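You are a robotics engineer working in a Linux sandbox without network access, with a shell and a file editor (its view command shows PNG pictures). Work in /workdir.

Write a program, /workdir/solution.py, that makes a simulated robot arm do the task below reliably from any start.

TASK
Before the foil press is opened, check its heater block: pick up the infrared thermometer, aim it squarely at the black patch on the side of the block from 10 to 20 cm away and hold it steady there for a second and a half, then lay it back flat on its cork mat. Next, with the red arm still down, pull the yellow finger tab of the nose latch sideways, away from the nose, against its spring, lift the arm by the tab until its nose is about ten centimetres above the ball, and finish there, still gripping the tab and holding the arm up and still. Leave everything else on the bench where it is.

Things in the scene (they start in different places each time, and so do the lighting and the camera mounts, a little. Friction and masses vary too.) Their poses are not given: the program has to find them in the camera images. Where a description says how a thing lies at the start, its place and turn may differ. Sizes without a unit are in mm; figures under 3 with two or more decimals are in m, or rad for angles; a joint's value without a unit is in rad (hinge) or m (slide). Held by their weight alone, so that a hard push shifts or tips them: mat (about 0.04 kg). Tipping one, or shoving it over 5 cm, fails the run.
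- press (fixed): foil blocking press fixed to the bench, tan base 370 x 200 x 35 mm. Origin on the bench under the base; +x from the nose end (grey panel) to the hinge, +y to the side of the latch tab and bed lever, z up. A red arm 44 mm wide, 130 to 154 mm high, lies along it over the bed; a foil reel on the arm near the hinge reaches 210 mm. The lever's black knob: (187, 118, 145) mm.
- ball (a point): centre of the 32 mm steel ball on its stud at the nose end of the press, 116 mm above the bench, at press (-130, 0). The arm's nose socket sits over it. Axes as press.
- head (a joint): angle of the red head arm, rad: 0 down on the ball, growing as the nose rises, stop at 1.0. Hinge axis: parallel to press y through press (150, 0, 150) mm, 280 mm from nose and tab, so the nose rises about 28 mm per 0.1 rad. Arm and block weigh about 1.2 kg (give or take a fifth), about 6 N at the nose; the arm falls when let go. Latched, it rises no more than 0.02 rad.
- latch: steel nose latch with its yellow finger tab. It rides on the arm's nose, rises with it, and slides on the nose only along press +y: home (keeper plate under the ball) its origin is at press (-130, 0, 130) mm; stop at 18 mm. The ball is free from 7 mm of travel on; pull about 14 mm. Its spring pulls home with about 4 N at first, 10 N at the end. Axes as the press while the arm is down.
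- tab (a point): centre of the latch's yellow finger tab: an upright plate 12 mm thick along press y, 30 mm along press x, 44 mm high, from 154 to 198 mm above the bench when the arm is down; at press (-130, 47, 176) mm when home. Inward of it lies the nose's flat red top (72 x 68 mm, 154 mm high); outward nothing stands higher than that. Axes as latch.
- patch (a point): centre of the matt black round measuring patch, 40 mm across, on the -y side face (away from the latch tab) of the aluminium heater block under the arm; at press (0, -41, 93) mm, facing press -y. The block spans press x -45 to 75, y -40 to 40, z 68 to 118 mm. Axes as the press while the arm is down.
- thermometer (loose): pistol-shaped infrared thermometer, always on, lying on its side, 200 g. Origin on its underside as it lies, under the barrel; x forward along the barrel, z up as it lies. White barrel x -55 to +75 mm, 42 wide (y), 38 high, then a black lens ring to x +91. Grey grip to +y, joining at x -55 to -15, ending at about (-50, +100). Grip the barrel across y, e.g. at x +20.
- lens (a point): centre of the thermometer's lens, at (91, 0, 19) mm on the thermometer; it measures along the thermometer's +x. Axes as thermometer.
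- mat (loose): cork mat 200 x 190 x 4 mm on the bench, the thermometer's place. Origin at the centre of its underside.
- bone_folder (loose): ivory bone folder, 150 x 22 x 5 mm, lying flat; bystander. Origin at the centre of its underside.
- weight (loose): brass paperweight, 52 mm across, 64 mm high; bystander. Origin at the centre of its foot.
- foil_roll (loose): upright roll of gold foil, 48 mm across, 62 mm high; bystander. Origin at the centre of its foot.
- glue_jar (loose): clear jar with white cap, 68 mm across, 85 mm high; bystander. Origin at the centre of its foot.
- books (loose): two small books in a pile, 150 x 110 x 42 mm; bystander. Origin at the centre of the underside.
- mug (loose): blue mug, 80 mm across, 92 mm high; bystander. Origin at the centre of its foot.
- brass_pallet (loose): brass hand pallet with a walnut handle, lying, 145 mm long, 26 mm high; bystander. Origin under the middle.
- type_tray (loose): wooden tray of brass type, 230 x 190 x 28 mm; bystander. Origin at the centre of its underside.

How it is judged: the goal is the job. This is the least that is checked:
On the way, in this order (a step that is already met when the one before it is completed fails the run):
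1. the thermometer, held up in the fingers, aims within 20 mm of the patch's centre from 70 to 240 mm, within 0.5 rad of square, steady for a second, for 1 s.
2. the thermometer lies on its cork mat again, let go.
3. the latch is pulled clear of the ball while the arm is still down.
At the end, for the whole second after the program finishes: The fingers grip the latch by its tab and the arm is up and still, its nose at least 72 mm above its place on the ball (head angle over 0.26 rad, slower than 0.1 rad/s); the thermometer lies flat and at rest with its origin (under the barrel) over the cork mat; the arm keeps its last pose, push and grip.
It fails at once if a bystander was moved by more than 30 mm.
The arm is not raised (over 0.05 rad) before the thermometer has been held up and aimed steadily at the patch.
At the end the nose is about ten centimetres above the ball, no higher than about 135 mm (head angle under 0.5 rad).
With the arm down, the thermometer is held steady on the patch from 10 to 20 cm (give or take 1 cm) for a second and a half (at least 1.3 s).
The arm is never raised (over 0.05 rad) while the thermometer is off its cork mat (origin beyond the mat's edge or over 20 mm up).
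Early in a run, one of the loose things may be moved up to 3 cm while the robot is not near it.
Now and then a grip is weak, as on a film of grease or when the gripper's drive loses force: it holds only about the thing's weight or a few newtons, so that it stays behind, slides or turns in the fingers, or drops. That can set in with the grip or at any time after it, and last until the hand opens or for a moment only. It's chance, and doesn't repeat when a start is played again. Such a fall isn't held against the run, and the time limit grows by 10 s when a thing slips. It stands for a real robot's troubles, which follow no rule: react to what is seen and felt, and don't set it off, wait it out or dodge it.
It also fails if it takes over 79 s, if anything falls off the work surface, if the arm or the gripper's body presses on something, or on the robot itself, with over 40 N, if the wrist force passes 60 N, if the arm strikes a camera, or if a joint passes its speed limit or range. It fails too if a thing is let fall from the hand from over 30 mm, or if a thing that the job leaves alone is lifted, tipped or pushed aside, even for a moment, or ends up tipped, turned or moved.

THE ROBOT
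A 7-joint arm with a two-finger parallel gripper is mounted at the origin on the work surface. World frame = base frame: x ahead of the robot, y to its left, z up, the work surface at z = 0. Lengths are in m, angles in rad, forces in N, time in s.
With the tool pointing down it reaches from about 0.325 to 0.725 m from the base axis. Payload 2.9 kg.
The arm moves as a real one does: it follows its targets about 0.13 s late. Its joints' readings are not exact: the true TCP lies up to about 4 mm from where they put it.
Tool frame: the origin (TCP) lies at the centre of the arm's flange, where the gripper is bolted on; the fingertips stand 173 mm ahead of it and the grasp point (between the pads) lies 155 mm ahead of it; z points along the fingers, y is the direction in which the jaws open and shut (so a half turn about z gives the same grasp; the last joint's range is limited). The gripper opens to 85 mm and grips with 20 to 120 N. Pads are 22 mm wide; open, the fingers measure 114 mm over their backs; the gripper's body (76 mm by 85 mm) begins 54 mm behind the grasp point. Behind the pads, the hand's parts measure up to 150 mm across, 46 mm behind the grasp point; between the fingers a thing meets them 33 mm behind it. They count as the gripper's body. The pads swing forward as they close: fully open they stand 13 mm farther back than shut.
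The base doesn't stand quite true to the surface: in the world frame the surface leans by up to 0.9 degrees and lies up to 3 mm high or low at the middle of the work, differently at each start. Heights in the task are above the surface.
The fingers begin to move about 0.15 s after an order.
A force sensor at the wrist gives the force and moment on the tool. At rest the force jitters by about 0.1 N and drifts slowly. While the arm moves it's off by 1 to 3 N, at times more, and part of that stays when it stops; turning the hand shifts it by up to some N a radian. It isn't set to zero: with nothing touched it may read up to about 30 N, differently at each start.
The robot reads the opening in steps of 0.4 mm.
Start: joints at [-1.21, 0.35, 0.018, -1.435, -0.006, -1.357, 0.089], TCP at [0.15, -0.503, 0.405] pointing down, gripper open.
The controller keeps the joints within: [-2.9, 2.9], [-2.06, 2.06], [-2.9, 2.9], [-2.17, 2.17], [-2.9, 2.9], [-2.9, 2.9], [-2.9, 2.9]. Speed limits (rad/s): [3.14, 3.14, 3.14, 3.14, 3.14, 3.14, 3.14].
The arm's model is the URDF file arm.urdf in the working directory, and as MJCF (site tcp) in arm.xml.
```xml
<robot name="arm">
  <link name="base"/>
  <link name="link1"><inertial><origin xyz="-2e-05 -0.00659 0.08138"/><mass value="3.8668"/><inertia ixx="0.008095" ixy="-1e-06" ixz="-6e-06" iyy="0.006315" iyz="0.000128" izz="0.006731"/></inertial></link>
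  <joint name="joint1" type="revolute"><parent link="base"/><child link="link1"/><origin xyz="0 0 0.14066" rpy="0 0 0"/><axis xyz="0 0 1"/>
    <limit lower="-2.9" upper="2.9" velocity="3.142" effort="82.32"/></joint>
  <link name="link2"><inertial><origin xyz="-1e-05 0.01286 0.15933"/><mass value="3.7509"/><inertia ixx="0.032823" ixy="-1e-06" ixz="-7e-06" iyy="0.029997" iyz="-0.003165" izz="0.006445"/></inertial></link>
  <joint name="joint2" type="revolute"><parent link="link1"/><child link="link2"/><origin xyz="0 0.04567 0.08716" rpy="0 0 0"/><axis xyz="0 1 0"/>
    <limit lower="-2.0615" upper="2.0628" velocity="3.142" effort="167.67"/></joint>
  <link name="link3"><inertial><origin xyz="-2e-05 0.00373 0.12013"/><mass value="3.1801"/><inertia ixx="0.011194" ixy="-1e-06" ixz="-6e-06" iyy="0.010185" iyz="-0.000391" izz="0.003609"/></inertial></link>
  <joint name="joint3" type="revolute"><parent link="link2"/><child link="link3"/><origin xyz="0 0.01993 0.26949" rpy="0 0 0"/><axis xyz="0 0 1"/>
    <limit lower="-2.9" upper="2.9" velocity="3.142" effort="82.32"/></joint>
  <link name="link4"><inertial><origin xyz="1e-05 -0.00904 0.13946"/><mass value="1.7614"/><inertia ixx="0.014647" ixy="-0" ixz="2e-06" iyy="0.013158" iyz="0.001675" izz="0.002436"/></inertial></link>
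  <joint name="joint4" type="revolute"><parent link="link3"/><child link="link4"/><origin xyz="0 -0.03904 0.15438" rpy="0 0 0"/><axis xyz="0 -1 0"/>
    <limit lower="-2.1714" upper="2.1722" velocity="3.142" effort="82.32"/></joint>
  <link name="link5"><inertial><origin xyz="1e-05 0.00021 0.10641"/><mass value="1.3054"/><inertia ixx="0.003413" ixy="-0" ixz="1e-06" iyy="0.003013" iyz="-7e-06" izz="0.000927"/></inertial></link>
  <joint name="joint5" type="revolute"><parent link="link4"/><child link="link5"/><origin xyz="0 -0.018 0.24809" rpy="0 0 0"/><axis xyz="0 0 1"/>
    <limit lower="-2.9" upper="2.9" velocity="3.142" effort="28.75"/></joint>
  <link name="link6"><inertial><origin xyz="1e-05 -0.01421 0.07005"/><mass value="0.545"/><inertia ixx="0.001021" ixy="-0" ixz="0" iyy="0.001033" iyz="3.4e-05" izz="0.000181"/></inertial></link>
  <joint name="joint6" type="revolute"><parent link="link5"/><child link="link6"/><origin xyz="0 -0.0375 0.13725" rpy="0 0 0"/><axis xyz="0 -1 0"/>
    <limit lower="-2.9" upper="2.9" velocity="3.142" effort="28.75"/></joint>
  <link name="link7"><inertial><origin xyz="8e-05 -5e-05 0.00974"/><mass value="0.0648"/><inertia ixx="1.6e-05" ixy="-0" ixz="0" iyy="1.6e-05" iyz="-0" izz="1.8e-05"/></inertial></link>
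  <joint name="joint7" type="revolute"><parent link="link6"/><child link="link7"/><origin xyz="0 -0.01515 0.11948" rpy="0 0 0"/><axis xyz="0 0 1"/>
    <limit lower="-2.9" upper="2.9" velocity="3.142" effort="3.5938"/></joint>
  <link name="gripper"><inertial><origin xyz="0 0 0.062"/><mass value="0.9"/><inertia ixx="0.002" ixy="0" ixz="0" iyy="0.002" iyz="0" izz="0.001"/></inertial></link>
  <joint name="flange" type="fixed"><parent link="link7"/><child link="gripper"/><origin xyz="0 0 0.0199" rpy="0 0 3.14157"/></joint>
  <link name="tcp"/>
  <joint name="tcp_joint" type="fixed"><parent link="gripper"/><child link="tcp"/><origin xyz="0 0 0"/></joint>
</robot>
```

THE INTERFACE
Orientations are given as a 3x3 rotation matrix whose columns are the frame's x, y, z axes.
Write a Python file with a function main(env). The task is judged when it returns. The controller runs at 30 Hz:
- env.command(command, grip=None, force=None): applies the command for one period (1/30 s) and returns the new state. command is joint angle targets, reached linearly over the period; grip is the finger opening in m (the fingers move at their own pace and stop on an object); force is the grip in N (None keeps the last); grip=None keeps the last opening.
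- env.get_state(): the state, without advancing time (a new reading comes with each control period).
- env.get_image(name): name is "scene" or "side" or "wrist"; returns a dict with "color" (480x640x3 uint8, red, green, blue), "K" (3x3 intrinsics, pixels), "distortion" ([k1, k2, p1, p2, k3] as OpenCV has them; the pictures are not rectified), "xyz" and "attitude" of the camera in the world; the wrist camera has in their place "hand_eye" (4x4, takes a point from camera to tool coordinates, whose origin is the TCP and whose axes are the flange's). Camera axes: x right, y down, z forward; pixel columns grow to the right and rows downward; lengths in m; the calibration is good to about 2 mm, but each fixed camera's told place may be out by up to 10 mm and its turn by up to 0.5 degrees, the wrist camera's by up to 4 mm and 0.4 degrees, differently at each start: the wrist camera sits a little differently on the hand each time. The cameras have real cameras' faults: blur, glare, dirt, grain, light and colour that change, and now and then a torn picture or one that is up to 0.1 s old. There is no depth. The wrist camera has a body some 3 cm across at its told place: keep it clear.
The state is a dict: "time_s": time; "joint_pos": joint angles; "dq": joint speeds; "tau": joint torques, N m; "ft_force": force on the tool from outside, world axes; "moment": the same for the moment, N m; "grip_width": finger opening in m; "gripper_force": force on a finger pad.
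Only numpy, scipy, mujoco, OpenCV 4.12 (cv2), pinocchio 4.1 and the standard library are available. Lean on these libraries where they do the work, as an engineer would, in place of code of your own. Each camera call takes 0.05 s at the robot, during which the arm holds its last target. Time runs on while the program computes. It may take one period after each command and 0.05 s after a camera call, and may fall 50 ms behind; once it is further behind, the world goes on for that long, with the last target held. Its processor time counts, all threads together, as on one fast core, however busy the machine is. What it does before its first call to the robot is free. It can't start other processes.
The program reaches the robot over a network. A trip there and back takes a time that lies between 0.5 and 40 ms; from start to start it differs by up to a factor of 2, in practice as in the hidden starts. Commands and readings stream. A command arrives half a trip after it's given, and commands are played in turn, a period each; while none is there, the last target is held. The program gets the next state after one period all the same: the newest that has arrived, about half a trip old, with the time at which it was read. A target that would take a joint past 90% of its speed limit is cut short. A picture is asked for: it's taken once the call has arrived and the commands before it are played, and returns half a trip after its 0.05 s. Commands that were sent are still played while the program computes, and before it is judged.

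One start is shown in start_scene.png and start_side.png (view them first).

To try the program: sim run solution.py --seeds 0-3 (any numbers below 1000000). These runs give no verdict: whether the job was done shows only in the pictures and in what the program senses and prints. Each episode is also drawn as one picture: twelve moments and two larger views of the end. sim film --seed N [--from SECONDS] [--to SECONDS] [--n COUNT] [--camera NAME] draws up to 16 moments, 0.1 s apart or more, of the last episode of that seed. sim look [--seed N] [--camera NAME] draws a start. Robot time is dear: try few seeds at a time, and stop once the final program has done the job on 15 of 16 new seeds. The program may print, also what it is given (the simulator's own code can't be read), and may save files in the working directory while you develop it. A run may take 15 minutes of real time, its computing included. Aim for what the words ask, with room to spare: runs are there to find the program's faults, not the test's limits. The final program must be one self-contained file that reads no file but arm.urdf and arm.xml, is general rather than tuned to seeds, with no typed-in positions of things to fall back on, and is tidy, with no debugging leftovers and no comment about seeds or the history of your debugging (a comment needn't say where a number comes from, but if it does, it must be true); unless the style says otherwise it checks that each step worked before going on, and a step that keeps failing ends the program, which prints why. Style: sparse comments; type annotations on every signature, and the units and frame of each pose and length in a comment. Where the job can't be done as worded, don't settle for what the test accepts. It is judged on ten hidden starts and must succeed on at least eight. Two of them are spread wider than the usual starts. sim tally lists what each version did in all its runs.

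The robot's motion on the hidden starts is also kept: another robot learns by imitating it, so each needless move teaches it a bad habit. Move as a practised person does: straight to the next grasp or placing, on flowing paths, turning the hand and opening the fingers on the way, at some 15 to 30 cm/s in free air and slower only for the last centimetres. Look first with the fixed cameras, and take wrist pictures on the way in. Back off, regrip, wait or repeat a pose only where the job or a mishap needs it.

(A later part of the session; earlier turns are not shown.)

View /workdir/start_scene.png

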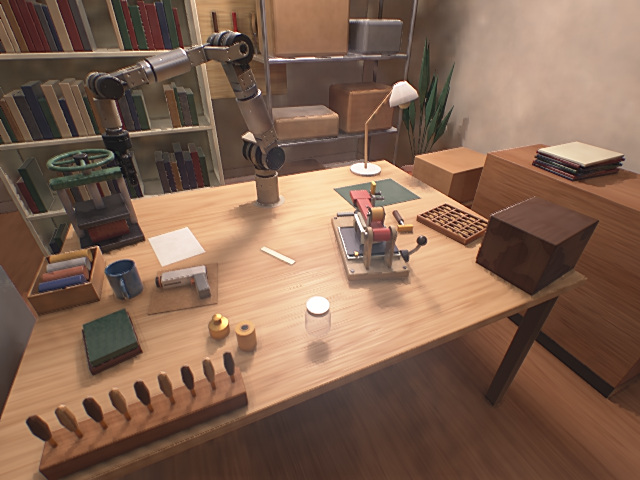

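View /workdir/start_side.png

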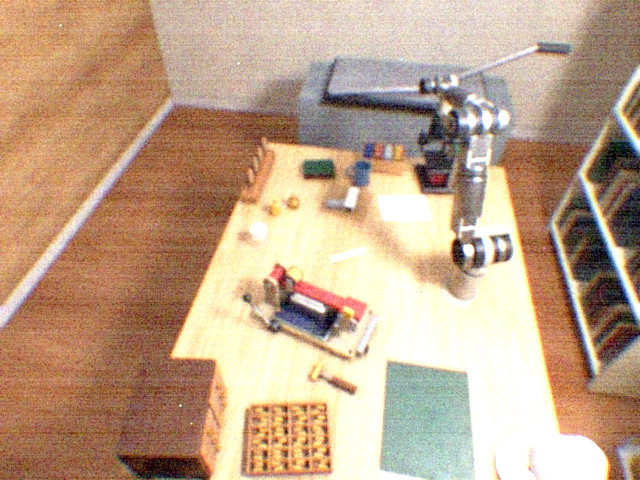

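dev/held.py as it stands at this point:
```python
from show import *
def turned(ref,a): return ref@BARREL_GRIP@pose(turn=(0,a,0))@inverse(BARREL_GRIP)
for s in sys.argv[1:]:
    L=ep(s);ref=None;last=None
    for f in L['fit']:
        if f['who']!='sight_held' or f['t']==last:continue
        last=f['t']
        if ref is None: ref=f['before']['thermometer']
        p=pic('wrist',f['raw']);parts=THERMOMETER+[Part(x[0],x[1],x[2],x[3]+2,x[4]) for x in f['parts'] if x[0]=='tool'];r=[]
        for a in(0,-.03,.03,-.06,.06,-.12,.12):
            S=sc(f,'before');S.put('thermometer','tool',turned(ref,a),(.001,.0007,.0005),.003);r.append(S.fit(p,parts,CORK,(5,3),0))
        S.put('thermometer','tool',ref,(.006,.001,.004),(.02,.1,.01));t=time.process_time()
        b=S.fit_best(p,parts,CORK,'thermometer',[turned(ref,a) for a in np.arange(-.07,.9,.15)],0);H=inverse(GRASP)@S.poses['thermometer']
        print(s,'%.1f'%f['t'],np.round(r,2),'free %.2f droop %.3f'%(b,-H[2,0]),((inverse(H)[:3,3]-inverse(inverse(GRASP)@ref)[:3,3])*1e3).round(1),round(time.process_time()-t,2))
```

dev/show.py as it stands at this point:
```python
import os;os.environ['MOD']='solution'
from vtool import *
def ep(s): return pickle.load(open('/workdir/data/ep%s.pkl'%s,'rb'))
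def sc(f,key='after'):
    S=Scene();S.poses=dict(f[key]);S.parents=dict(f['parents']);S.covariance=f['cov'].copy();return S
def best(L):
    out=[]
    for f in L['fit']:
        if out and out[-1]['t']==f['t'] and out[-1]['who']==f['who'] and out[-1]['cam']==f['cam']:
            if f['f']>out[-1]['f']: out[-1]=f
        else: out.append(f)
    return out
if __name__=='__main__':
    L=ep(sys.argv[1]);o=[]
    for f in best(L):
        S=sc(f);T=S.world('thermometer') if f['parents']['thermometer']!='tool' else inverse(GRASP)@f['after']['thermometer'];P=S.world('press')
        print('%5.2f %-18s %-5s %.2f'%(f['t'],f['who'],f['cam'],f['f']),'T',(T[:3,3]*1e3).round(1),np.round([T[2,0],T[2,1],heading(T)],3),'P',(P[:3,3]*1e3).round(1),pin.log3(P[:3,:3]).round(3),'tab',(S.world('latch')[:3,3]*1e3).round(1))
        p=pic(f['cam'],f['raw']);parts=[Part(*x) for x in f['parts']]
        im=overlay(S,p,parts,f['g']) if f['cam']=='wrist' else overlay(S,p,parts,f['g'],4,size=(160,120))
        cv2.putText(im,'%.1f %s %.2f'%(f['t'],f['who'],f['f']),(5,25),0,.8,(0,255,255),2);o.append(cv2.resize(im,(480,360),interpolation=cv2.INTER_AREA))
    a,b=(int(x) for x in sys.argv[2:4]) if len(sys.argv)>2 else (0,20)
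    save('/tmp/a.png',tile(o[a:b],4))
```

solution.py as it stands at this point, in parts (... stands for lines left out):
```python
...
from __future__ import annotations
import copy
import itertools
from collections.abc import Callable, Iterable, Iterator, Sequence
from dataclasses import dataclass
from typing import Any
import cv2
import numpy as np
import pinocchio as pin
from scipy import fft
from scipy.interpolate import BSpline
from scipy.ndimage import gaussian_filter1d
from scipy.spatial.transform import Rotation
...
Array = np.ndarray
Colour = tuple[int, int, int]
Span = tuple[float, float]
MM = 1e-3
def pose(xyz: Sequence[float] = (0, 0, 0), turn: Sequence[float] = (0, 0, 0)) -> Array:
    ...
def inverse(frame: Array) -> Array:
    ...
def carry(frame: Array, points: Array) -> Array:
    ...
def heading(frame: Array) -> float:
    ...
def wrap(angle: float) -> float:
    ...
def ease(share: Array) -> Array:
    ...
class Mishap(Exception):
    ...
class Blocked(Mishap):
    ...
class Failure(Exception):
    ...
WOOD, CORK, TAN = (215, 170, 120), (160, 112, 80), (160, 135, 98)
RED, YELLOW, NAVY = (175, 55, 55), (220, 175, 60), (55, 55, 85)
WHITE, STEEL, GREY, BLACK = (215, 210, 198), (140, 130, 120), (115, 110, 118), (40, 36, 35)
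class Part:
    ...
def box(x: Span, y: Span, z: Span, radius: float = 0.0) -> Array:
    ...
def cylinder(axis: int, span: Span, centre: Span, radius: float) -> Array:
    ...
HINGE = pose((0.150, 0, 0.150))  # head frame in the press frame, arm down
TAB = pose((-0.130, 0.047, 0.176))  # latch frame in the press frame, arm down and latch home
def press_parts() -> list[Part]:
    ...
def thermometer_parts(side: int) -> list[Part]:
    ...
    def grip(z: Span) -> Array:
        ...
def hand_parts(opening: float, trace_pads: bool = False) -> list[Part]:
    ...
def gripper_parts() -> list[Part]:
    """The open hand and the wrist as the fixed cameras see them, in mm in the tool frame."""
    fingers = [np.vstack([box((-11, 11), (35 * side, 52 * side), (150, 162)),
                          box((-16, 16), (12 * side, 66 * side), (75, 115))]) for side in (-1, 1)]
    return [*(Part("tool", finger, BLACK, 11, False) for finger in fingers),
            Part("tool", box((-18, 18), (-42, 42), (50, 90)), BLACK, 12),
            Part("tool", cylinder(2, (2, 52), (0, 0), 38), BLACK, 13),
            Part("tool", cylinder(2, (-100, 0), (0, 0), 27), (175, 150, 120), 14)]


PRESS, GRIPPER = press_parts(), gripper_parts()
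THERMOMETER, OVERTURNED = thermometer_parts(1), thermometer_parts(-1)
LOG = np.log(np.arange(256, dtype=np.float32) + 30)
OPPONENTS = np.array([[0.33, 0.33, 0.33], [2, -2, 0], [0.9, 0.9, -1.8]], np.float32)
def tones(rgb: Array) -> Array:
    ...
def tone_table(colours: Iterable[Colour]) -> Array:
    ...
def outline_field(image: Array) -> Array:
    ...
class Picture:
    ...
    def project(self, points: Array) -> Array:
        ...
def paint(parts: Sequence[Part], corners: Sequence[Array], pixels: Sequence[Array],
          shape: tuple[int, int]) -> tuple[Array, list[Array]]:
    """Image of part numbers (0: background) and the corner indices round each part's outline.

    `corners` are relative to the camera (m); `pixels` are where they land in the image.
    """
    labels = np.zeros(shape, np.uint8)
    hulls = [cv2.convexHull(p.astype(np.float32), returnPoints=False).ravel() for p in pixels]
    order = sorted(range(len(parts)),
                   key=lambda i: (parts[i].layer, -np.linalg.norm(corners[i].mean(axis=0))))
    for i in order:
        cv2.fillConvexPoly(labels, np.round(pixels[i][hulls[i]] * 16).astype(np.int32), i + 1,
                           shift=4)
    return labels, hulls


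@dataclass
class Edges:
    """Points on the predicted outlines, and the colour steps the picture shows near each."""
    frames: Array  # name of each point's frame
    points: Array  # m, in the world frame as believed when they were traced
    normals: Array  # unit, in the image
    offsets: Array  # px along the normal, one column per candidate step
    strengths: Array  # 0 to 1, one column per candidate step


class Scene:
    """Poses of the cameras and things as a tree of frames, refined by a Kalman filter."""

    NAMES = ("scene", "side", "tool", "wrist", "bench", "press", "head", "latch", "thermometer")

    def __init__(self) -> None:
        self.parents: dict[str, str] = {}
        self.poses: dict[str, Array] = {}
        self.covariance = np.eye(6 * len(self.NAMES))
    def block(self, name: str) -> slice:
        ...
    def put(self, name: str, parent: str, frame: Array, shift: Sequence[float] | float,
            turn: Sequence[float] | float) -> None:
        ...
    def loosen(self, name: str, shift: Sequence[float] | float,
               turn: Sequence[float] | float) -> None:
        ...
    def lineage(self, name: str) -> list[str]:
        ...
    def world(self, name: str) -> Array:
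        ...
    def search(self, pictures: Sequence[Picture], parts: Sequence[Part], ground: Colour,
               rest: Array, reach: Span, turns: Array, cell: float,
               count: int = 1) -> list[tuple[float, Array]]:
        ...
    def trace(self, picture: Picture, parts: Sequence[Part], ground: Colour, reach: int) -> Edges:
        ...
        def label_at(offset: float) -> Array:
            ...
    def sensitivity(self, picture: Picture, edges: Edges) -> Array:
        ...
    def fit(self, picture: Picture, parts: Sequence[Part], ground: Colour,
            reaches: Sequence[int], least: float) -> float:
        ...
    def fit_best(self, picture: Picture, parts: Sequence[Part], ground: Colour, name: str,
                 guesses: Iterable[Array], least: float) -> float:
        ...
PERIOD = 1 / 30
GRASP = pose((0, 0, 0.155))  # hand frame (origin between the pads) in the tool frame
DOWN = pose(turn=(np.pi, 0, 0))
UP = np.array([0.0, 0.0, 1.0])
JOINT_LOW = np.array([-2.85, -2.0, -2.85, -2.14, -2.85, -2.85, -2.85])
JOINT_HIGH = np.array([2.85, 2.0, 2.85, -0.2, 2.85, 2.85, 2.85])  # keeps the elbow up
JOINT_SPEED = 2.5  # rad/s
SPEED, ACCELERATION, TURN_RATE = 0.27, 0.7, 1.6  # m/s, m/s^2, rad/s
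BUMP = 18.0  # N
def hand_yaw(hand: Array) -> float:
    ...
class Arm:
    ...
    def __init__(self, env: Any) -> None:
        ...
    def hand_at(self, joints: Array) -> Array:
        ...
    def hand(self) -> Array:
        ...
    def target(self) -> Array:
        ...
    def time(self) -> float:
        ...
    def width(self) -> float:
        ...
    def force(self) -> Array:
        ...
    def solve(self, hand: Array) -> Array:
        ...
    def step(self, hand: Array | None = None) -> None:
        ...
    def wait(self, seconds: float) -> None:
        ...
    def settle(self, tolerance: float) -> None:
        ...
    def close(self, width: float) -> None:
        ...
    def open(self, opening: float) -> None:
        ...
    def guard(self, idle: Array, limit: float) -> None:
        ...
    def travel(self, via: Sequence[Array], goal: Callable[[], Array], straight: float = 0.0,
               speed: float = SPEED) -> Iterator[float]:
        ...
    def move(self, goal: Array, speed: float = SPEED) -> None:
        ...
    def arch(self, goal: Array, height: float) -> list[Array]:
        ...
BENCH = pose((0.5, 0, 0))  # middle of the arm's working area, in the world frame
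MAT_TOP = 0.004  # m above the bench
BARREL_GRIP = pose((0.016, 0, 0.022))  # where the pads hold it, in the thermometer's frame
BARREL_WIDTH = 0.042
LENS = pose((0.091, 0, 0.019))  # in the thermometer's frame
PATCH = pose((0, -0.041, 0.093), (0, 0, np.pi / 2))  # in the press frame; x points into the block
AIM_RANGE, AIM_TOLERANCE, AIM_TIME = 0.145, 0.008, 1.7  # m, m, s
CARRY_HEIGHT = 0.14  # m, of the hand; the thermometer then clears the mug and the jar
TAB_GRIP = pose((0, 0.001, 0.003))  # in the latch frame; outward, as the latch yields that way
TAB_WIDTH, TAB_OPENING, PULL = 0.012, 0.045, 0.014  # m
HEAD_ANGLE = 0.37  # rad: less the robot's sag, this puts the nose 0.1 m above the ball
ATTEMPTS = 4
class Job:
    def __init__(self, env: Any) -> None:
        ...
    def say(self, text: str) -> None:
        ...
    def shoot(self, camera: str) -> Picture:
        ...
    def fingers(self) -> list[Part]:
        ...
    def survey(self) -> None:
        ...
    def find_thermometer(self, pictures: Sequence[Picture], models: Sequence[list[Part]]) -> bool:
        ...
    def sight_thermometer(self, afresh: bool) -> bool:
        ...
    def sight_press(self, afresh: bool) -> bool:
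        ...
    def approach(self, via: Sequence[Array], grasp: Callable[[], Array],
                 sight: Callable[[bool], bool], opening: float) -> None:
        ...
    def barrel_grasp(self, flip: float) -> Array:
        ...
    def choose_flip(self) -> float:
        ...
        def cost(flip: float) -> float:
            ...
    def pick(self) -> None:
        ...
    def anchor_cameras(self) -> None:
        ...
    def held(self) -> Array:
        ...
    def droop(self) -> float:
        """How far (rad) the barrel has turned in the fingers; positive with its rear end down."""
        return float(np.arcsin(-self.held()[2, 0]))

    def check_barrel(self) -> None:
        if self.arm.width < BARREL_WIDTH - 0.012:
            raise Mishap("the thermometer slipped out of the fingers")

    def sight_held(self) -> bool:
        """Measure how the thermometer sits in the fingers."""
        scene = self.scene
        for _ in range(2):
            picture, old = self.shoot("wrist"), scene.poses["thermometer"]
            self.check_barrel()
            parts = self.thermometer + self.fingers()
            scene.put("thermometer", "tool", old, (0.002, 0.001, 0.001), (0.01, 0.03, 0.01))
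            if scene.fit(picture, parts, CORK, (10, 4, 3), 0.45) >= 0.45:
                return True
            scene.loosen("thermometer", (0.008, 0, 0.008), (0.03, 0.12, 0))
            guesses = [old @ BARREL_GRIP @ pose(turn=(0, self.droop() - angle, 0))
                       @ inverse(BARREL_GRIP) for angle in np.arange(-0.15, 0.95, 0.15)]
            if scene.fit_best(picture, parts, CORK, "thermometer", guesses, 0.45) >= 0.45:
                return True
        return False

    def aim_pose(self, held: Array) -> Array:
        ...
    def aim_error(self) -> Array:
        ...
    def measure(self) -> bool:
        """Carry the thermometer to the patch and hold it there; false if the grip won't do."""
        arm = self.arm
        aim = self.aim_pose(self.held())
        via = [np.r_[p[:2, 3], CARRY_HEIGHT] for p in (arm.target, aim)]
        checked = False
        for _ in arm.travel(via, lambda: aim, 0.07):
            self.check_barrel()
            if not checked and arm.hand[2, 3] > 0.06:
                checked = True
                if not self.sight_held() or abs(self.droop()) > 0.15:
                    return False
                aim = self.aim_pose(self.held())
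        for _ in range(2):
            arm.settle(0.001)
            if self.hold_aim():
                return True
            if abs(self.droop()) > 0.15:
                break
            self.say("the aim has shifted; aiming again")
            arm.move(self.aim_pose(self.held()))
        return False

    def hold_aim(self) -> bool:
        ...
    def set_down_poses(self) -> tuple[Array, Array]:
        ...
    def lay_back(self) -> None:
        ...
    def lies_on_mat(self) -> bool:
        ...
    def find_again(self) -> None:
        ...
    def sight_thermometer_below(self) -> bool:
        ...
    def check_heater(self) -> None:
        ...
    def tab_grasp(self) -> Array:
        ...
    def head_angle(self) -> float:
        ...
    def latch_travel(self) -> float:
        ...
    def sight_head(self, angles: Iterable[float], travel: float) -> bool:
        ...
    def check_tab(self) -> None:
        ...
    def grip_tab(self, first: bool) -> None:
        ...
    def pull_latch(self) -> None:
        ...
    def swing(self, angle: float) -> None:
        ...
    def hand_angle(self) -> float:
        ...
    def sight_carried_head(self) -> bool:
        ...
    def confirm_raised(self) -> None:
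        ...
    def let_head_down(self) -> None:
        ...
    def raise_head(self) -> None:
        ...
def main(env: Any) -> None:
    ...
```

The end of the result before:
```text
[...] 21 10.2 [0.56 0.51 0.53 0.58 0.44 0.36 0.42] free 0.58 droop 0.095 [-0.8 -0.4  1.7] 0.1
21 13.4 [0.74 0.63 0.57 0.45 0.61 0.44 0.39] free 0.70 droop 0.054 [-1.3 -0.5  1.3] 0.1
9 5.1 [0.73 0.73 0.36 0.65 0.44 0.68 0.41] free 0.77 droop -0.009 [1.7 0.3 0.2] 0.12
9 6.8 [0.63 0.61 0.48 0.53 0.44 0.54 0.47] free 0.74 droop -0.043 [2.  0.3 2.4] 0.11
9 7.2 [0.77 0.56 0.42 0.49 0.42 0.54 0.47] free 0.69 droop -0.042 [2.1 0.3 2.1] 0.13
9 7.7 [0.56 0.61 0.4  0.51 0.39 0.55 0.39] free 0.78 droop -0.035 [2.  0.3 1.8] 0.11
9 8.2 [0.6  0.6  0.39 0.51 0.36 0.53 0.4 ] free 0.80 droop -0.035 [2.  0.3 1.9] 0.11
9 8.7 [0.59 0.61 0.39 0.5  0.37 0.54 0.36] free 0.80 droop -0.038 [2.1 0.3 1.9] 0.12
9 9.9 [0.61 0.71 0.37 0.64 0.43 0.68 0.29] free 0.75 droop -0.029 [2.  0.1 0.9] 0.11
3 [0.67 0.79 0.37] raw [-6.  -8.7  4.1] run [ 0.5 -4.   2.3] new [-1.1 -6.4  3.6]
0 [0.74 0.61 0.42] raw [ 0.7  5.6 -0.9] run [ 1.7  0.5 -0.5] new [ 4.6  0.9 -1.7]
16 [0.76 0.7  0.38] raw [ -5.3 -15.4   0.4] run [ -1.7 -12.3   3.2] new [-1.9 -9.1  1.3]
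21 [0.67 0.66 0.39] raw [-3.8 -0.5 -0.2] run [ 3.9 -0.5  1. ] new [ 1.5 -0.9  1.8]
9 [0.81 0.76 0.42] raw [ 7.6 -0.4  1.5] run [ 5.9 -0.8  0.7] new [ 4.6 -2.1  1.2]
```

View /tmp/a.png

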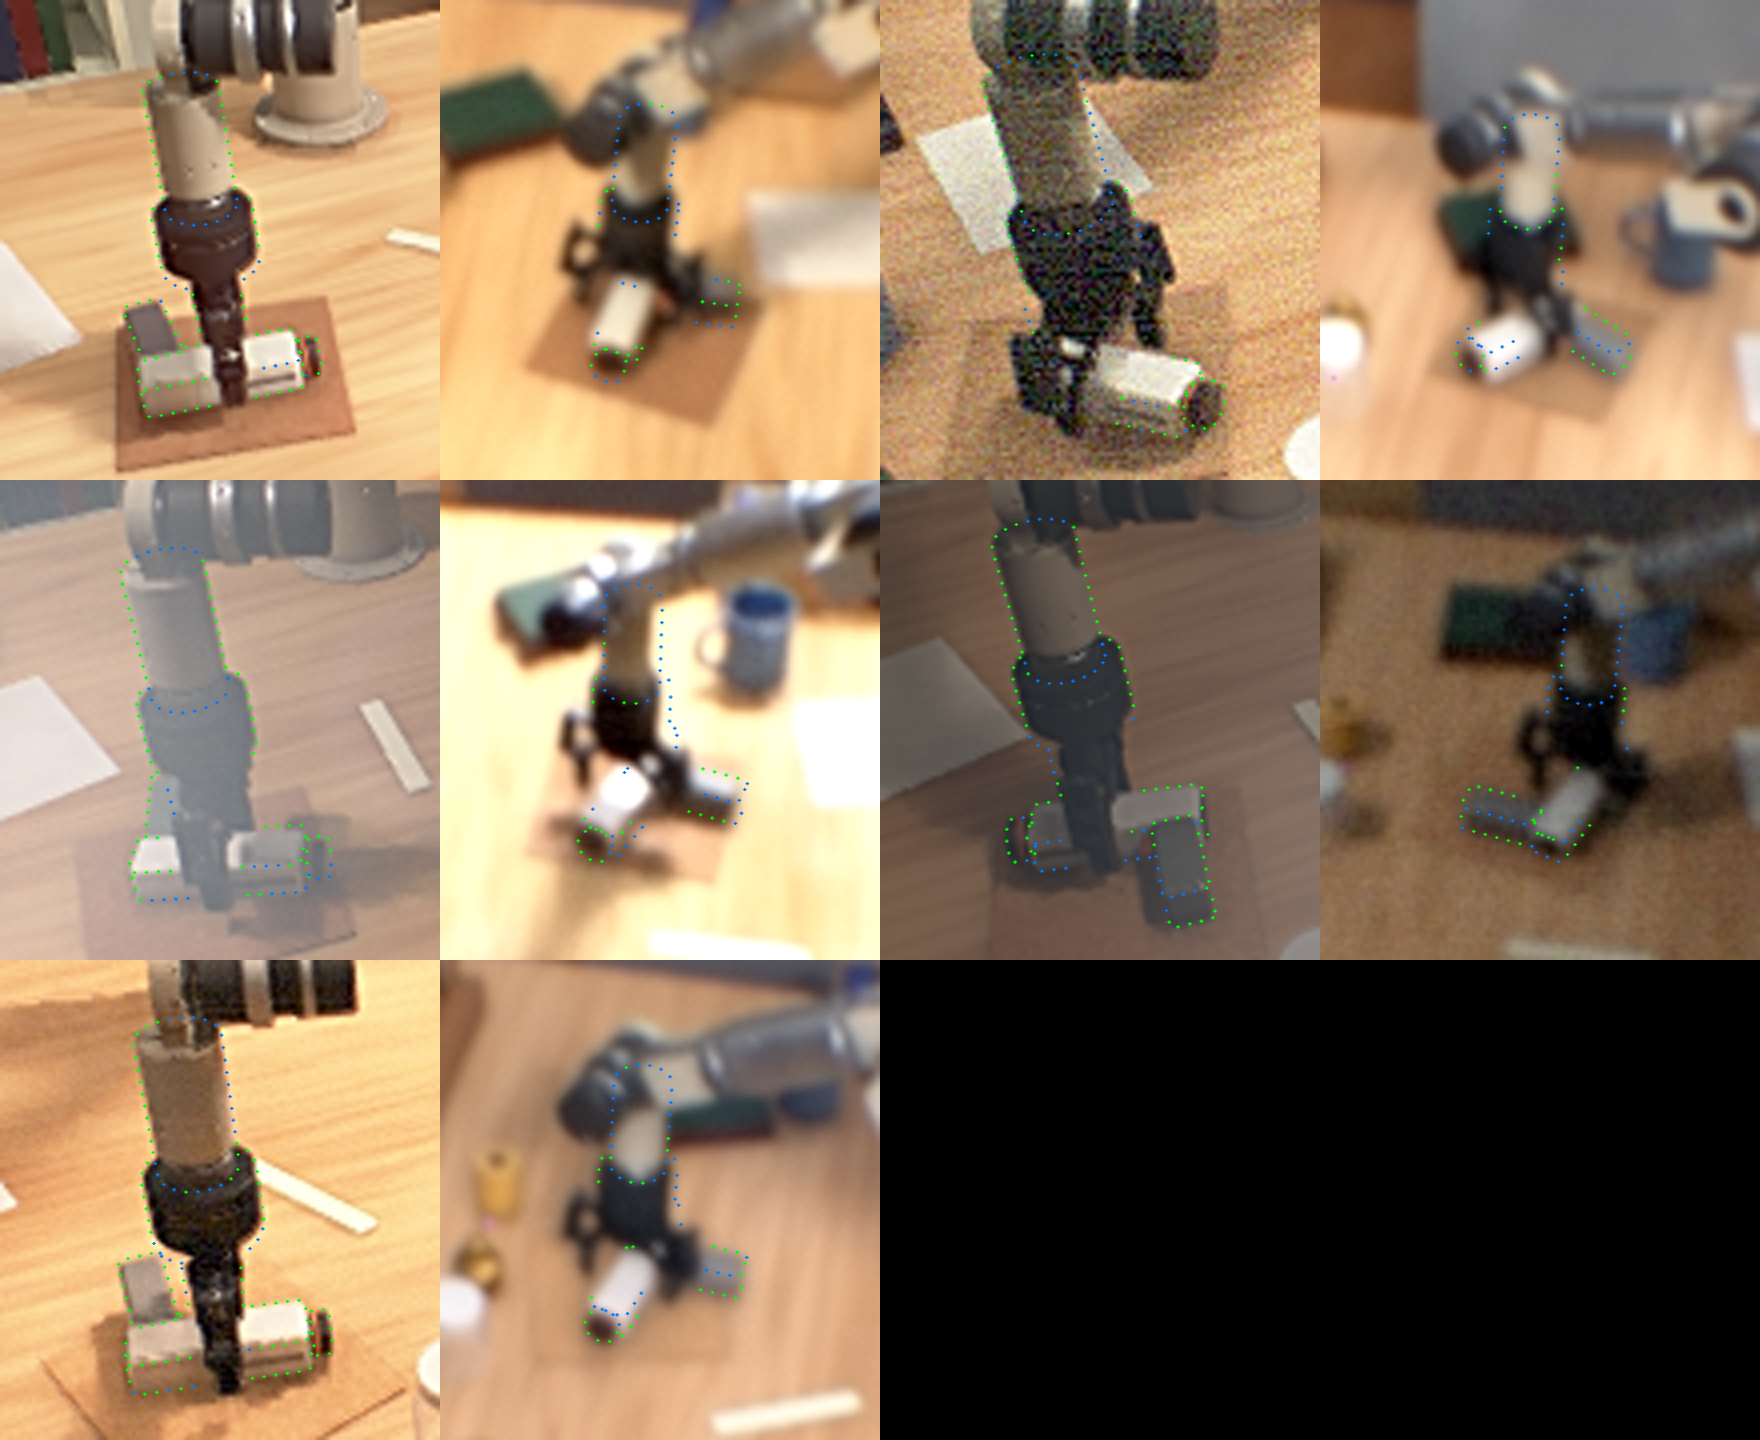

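```bash
cd /workdir/dev; export OMP_NUM_THREADS=1 OPENBLAS_NUM_THREADS=1; sed -i 's/"latch", "thermometer")/"latch", "pinch",\n             "thermometer")/' p1_vision.py; sed -i 's/cylinder(2, (2, 52), (0, 0), 38)/cylinder(2, (-3, 52), (0, 0), 38)/; s/cylinder(2, (-100, 0), (0, 0), 27)/cylinder(2, (-60, -5), (0, 0), 27)/' p1_vision.py; cat p1_vision.py p2_task.py > ../solution.py
python - <<'E'
s=open('show.py').read()
s=s.replace("S.covariance=f['cov'].copy();return S","c=f['cov'];S.covariance=c.copy()\n    if len(c)==54:\n        i=np.r_[0:48,54:60];S.covariance=np.eye(60);S.covariance[np.ix_(i,i)]=c\n    return S")
open('show.py','w').write(s)
E
cat > held.py <<'E'
from show import *
for s in sys.argv[1:]:
    L=ep(s);ref=None;last=None
    for f in L['fit']:
        if f['who']!='sight_held' or f['t']==last:continue
        last=f['t']
        if ref is None: ref=f['before']['thermometer']
        p=pic('wrist',f['raw']);parts=THERMOMETER+hand_parts(.0415);r=[]
        for a in(0,-.04,.04,-.08,.08,.15,.3):
            S=sc(f,'before');S.put('pinch','tool',ref@BARREL_GRIP@pose(turn=(0,a,0)),(.003,.0007,.0003),(.006,.06,.005));S.put('thermometer','pinch',inverse(BARREL_GRIP),0,0)
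            q=S.fit(p,parts,CORK,(12,5,3),0);D=inverse(ref@BARREL_GRIP)@S.poses['pinch'];r.append('%.2f %6.3f %4.1f |'%(q,pin.log3(D[:3,:3])[1],D[0,3]*1e3))
        print(s,'%4.1f'%f['t'],*r)
E
python held.py 3 0 16 21 9
for r in "(8,4,2)" "(10,10)" "(14,14)" "(10,7,7)"; do echo $r; sed "s/(8,4,2)/$r/" an.py > an2.py; python an2.py 3 0 16 21 9; done
```

```text
3  4.5 0.62 -0.015 -0.3 | 0.61 -0.017 -0.3 | 0.61 -0.014 -0.3 | 0.62 -0.018 -0.2 | 0.61 -0.013 -0.3 | 0.62 -0.007 -0.4 | 0.33  0.186  0.6 |
3  6.2 0.64 -0.030 -0.0 | 0.64 -0.038  0.1 | 0.67 -0.016 -0.4 | 0.63 -0.023 -0.3 | 0.67 -0.014 -0.4 | 0.64  0.002 -0.4 | 0.28  0.090  2.7 |
3  6.7 0.63 -0.030 -0.0 | 0.64 -0.038  0.1 | 0.65 -0.015 -0.4 | 0.61 -0.023 -0.3 | 0.66 -0.013 -0.4 | 0.62  0.004 -0.5 | 0.29  0.164  1.1 |
3  7.2 0.65 -0.031  0.0 | 0.64 -0.038  0.1 | 0.68 -0.015 -0.4 | 0.63 -0.022 -0.3 | 0.70 -0.013 -0.4 | 0.62  0.003 -0.5 | 0.29  0.166  1.0 |
3  7.7 0.63 -0.031  0.0 | 0.61 -0.037  0.1 | 0.65 -0.017 -0.4 | 0.60 -0.025 -0.2 | 0.66 -0.015 -0.4 | 0.62  0.004 -0.5 | 0.31  0.166  1.0 |
3  9.0 0.60 -0.012 -0.4 | 0.61 -0.014 -0.4 | 0.60 -0.011 -0.4 | 0.61 -0.017 -0.3 | 0.60 -0.010 -0.4 | 0.60 -0.005 -0.5 | 0.38  0.226 -0.5 |
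0  4.5 0.69 -0.013  0.5 | 0.69 -0.015  0.5 | 0.69 -0.008  0.4 | 0.61 -0.054  1.3 | 0.70 -0.008  0.4 | 0.67 -0.001  0.3 | 0.27  0.207  1.7 |
0  6.5 0.63 -0.003  0.3 | 0.64 -0.006  0.4 | 0.63  0.001  0.3 | 0.64 -0.006  0.4 | 0.64  0.003  0.2 | 0.34  0.017  1.3 | 0.30  0.071  4.0 |
0  7.3 0.71 -0.003  0.3 | 0.70 -0.006  0.4 | 0.70 -0.001  0.3 | 0.55 -0.130  2.5 | 0.71  0.004  0.2 | 0.63  0.016  0.2 | 0.26  0.299  2.8 |
0  7.9 0.67 -0.002  0.3 | 0.68 -0.005  0.4 | 0.68  0.001  0.3 | 0.52 -0.043  1.1 | 0.69  0.005  0.2 | 0.61  0.013  0.2 | 0.24  0.242  3.4 |
0  8.4 0.71 -0.002  0.3 | 0.71 -0.006  0.4 | 0.71  0.001  0.3 | 0.54 -0.129  2.5 | 0.72  0.004  0.2 | 0.64  0.015  0.2 | 0.24  0.264  3.2 |
0  8.9 0.70 -0.003  0.3 | 0.70 -0.006  0.4 | 0.70 -0.000  0.3 | 0.49 -0.127  2.3 | 0.70  0.004  0.2 | 0.63  0.014  0.2 | 0.23  0.265  3.2 |
0 10.6 0.63 -0.013  0.4 | 0.63 -0.014  0.4 | 0.63 -0.010  0.4 | 0.54 -0.127  2.2 | 0.64 -0.009  0.3 | 0.64 -0.002  0.2 | 0.28  0.098  3.7 |
16  4.8 0.73  0.002 -1.6 | 0.72  0.002 -1.6 | 0.73  0.002 -1.6 | 0.74  0.001 -1.5 | 0.73  0.003 -1.6 | 0.45  0.033 -0.9 | 0.33  0.228  1.7 |
16  6.8 0.73  0.002 -1.6 | 0.73  0.002 -1.6 | 0.73  0.002 -1.6 | 0.73  0.001 -1.5 | 0.73  0.003 -1.6 | 0.46  0.035 -0.8 | 0.33  0.214  1.9 |
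16  7.3 0.73  0.002 -1.6 | 0.73  0.001 -1.6 | 0.73  0.002 -1.6 | 0.73  0.001 -1.5 | 0.73  0.002 -1.6 | 0.45  0.041 -0.8 | 0.32  0.210  1.9 |
16  7.8 0.73  0.002 -1.6 | 0.73  0.001 -1.6 | 0.72  0.002 -1.6 | 0.73  0.001 -1.5 | 0.72  0.002 -1.6 | 0.46  0.043 -0.9 | 0.32  0.214  1.9 |
16  8.3 0.73  0.002 -1.6 | 0.73  0.001 -1.6 | 0.73  0.002 -1.6 | 0.73  0.001 -1.6 | 0.73  0.002 -1.6 | 0.46  0.044 -0.9 | 0.32  0.222  1.8 |
16  9.9 0.81  0.023 -1.9 | 0.81  0.022 -1.9 | 0.81  0.023 -2.0 | 0.82  0.022 -1.9 | 0.81  0.023 -2.0 | 0.40  0.102 -1.7 | 0.33  0.219  1.8 |
21  4.7 0.78 -0.005  0.5 | 0.78 -0.005  0.5 | 0.77 -0.004  0.4 | 0.79 -0.006  0.5 | 0.55  0.091  1.8 | 0.54  0.096  1.8 | 0.54  0.266  0.0 |
21  8.6 0.57 -0.084  1.0 | 0.56 -0.085  1.0 | 0.61 -0.043  0.0 | 0.56 -0.085  1.0 | 0.46  0.098  1.8 | 0.46  0.098  1.9 | 0.43  0.177 -1.4 |
21  9.1 0.55 -0.084  1.0 | 0.57 -0.085  1.0 | 0.63  0.003  0.8 | 0.57 -0.086  1.0 | 0.47  0.099  1.9 | 0.47  0.100  1.9 | 0.42  0.193 -1.6 |
21  9.7 0.55 -0.084  1.0 | 0.56 -0.085  1.0 | 0.59 -0.043 -0.0 | 0.56 -0.085  1.0 | 0.45  0.097  1.9 | 0.49  0.100  1.9 | 0.42  0.193 -1.7 |
21 10.2 0.55 -0.084  1.0 | 0.57 -0.085  1.0 | 0.58  0.004  0.7 | 0.56 -0.086  1.0 | 0.46  0.101  1.8 | 0.50  0.103  1.8 | 0.49  0.159 -1.3 |
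21 13.4 0.73 -0.008  0.5 | 0.72 -0.009  0.5 | 0.73 -0.008  0.5 | 0.73 -0.047  1.4 | 0.47  0.093  1.9 | 0.50  0.098  1.9 | 0.43  0.161  1.3 |
9  5.1 0.75  0.007 -1.6 | 0.73  0.006 -1.5 | 0.75  0.007 -1.7 | 0.65 -0.123  0.7 | 0.76  0.008 -1.7 | 0.46  0.019  2.8 | 0.32  0.291  1.3 |
9  6.8 0.59 -0.033 -0.8 | 0.59 -0.038 -0.7 | 0.75  0.003 -1.7 | 0.71  0.001 -1.6 | 0.46  0.008  2.8 | 0.44  0.020  2.8 | 0.32  0.210  2.0 |
9  7.2 0.54 -0.033 -0.8 | 0.53 -0.038 -0.8 | 0.77  0.008 -1.7 | 0.75  0.006 -1.7 | 0.46  0.036 -0.9 | 0.46  0.022  2.8 | 0.29  0.223  1.7 |
9  7.7 0.58 -0.022 -0.9 | 0.54 -0.033 -0.8 | 0.80  0.011 -1.8 | 0.63  0.001 -1.5 | 0.41  0.036 -0.8 | 0.45  0.026  2.8 | 0.25  0.253  1.4 |
9  8.2 0.60 -0.021 -0.9 | 0.56 -0.032 -0.8 | 0.82  0.011 -1.8 | 0.54 -0.037 -0.7 | 0.43  0.036 -0.8 | 0.45  0.019  2.8 | 0.29  0.248  1.6 |
9  8.7 0.56 -0.030 -0.8 | 0.53 -0.040 -0.7 | 0.77  0.012 -1.8 | 0.65  0.001 -1.5 | 0.36 -0.080  1.3 | 0.44  0.023  2.8 | 0.29  0.238  1.6 |
9  9.9 0.75  0.011 -1.7 | 0.64 -0.113  0.1 | 0.76  0.019 -2.0 | 0.65 -0.114  0.2 | 0.41  0.032 -0.9 | 0.51  0.014  2.6 | 0.28  0.293  1.0 |
(8,4,2)
3 [0.67 0.74 0.39] raw [-6.  -8.7  4.1] run [ 0.5 -4.   2.3] new [-0.9 -7.6  3.5]
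0 [0.74 0.59 0.45] raw [ 0.7  5.6 -0.9] run [ 1.7  0.5 -0.5] new [ 4.1 -0.2 -1.1]
16 [0.76 0.62 0.42] raw [ -5.3 -15.4   0.4] run [ -1.7 -12.3   3.2] new [-2.2 -9.5  1.2]
21 [0.67 0.6  0.45] raw [-3.8 -0.5 -0.2] run [ 3.9 -0.5  1. ] new [ 2.1 -0.3  1.5]
9 [0.81 0.72 0.48] raw [ 7.6 -0.4  1.5] run [ 5.9 -0.8  0.7] new [ 4.4 -2.5  1.1]
(10,10)
3 [0.67 0.74 0.45] raw [-6.  -8.7  4.1] run [ 0.5 -4.   2.3] new [ 1.1 -5.2  1.9]
0 [0.74 0.62 0.49] raw [ 0.7  5.6 -0.9] run [ 1.7  0.5 -0.5] new [ 2.6 -1.1 -0.9]
16 [0.76 0.58 0.44] raw [ -5.3 -15.4   0.4] run [ -1.7 -12.3   3.2] new [-1.8 -6.7  0.6]
21 [0.67 0.6  0.42] raw [-3.8 -0.5 -0.2] run [ 3.9 -0.5  1. ] new [ 1.8 -1.8  1.3]
9 [0.81 0.68 0.55] raw [ 7.6 -0.4  1.5] run [ 5.9 -0.8  0.7] new [ 3.4 -2.4  1. ]
(14,14)
3 [0.67 0.72 0.44] raw [-6.  -8.7  4.1] run [ 0.5 -4.   2.3] new [ 0.9 -5.4  1.8]
0 [0.74 0.6  0.46] raw [ 0.7  5.6 -0.9] run [ 1.7  0.5 -0.5] new [ 1.7 -1.1 -1. ]
16 [0.76 0.56 0.42] raw [ -5.3 -15.4   0.4] run [ -1.7 -12.3   3.2] new [-2.  -6.3  0.4]
21 [0.67 0.6  0.42] raw [-3.8 -0.5 -0.2] run [ 3.9 -0.5  1. ] new [ 1.7 -2.   1.1]
9 [0.81 0.69 0.56] raw [ 7.6 -0.4  1.5] run [ 5.9 -0.8  0.7] new [ 3.3 -2.   0.9]
(10,7,7)
3 [0.67 0.73 0.45] raw [-6.  -8.7  4.1] run [ 0.5 -4.   2.3] new [ 0.9 -5.5  2.3]
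0 [0.74 0.62 0.5 ] raw [ 0.7  5.6 -0.9] run [ 1.7  0.5 -0.5] new [ 3.3 -0.7 -1. ]
16 [0.76 0.62 0.49] raw [ -5.3 -15.4   0.4] run [ -1.7 -12.3   3.2] new [-1.7 -7.1  1. ]
21 [0.67 0.6  0.42] raw [-3.8 -0.5 -0.2] run [ 3.9 -0.5  1. ] new [ 1.7 -1.4  1.4]
9 [0.81 0.71 0.52] raw [ 7.6 -0.4  1.5] run [ 5.9 -0.8  0.7] new [ 3.8 -2.4  1.1]
```

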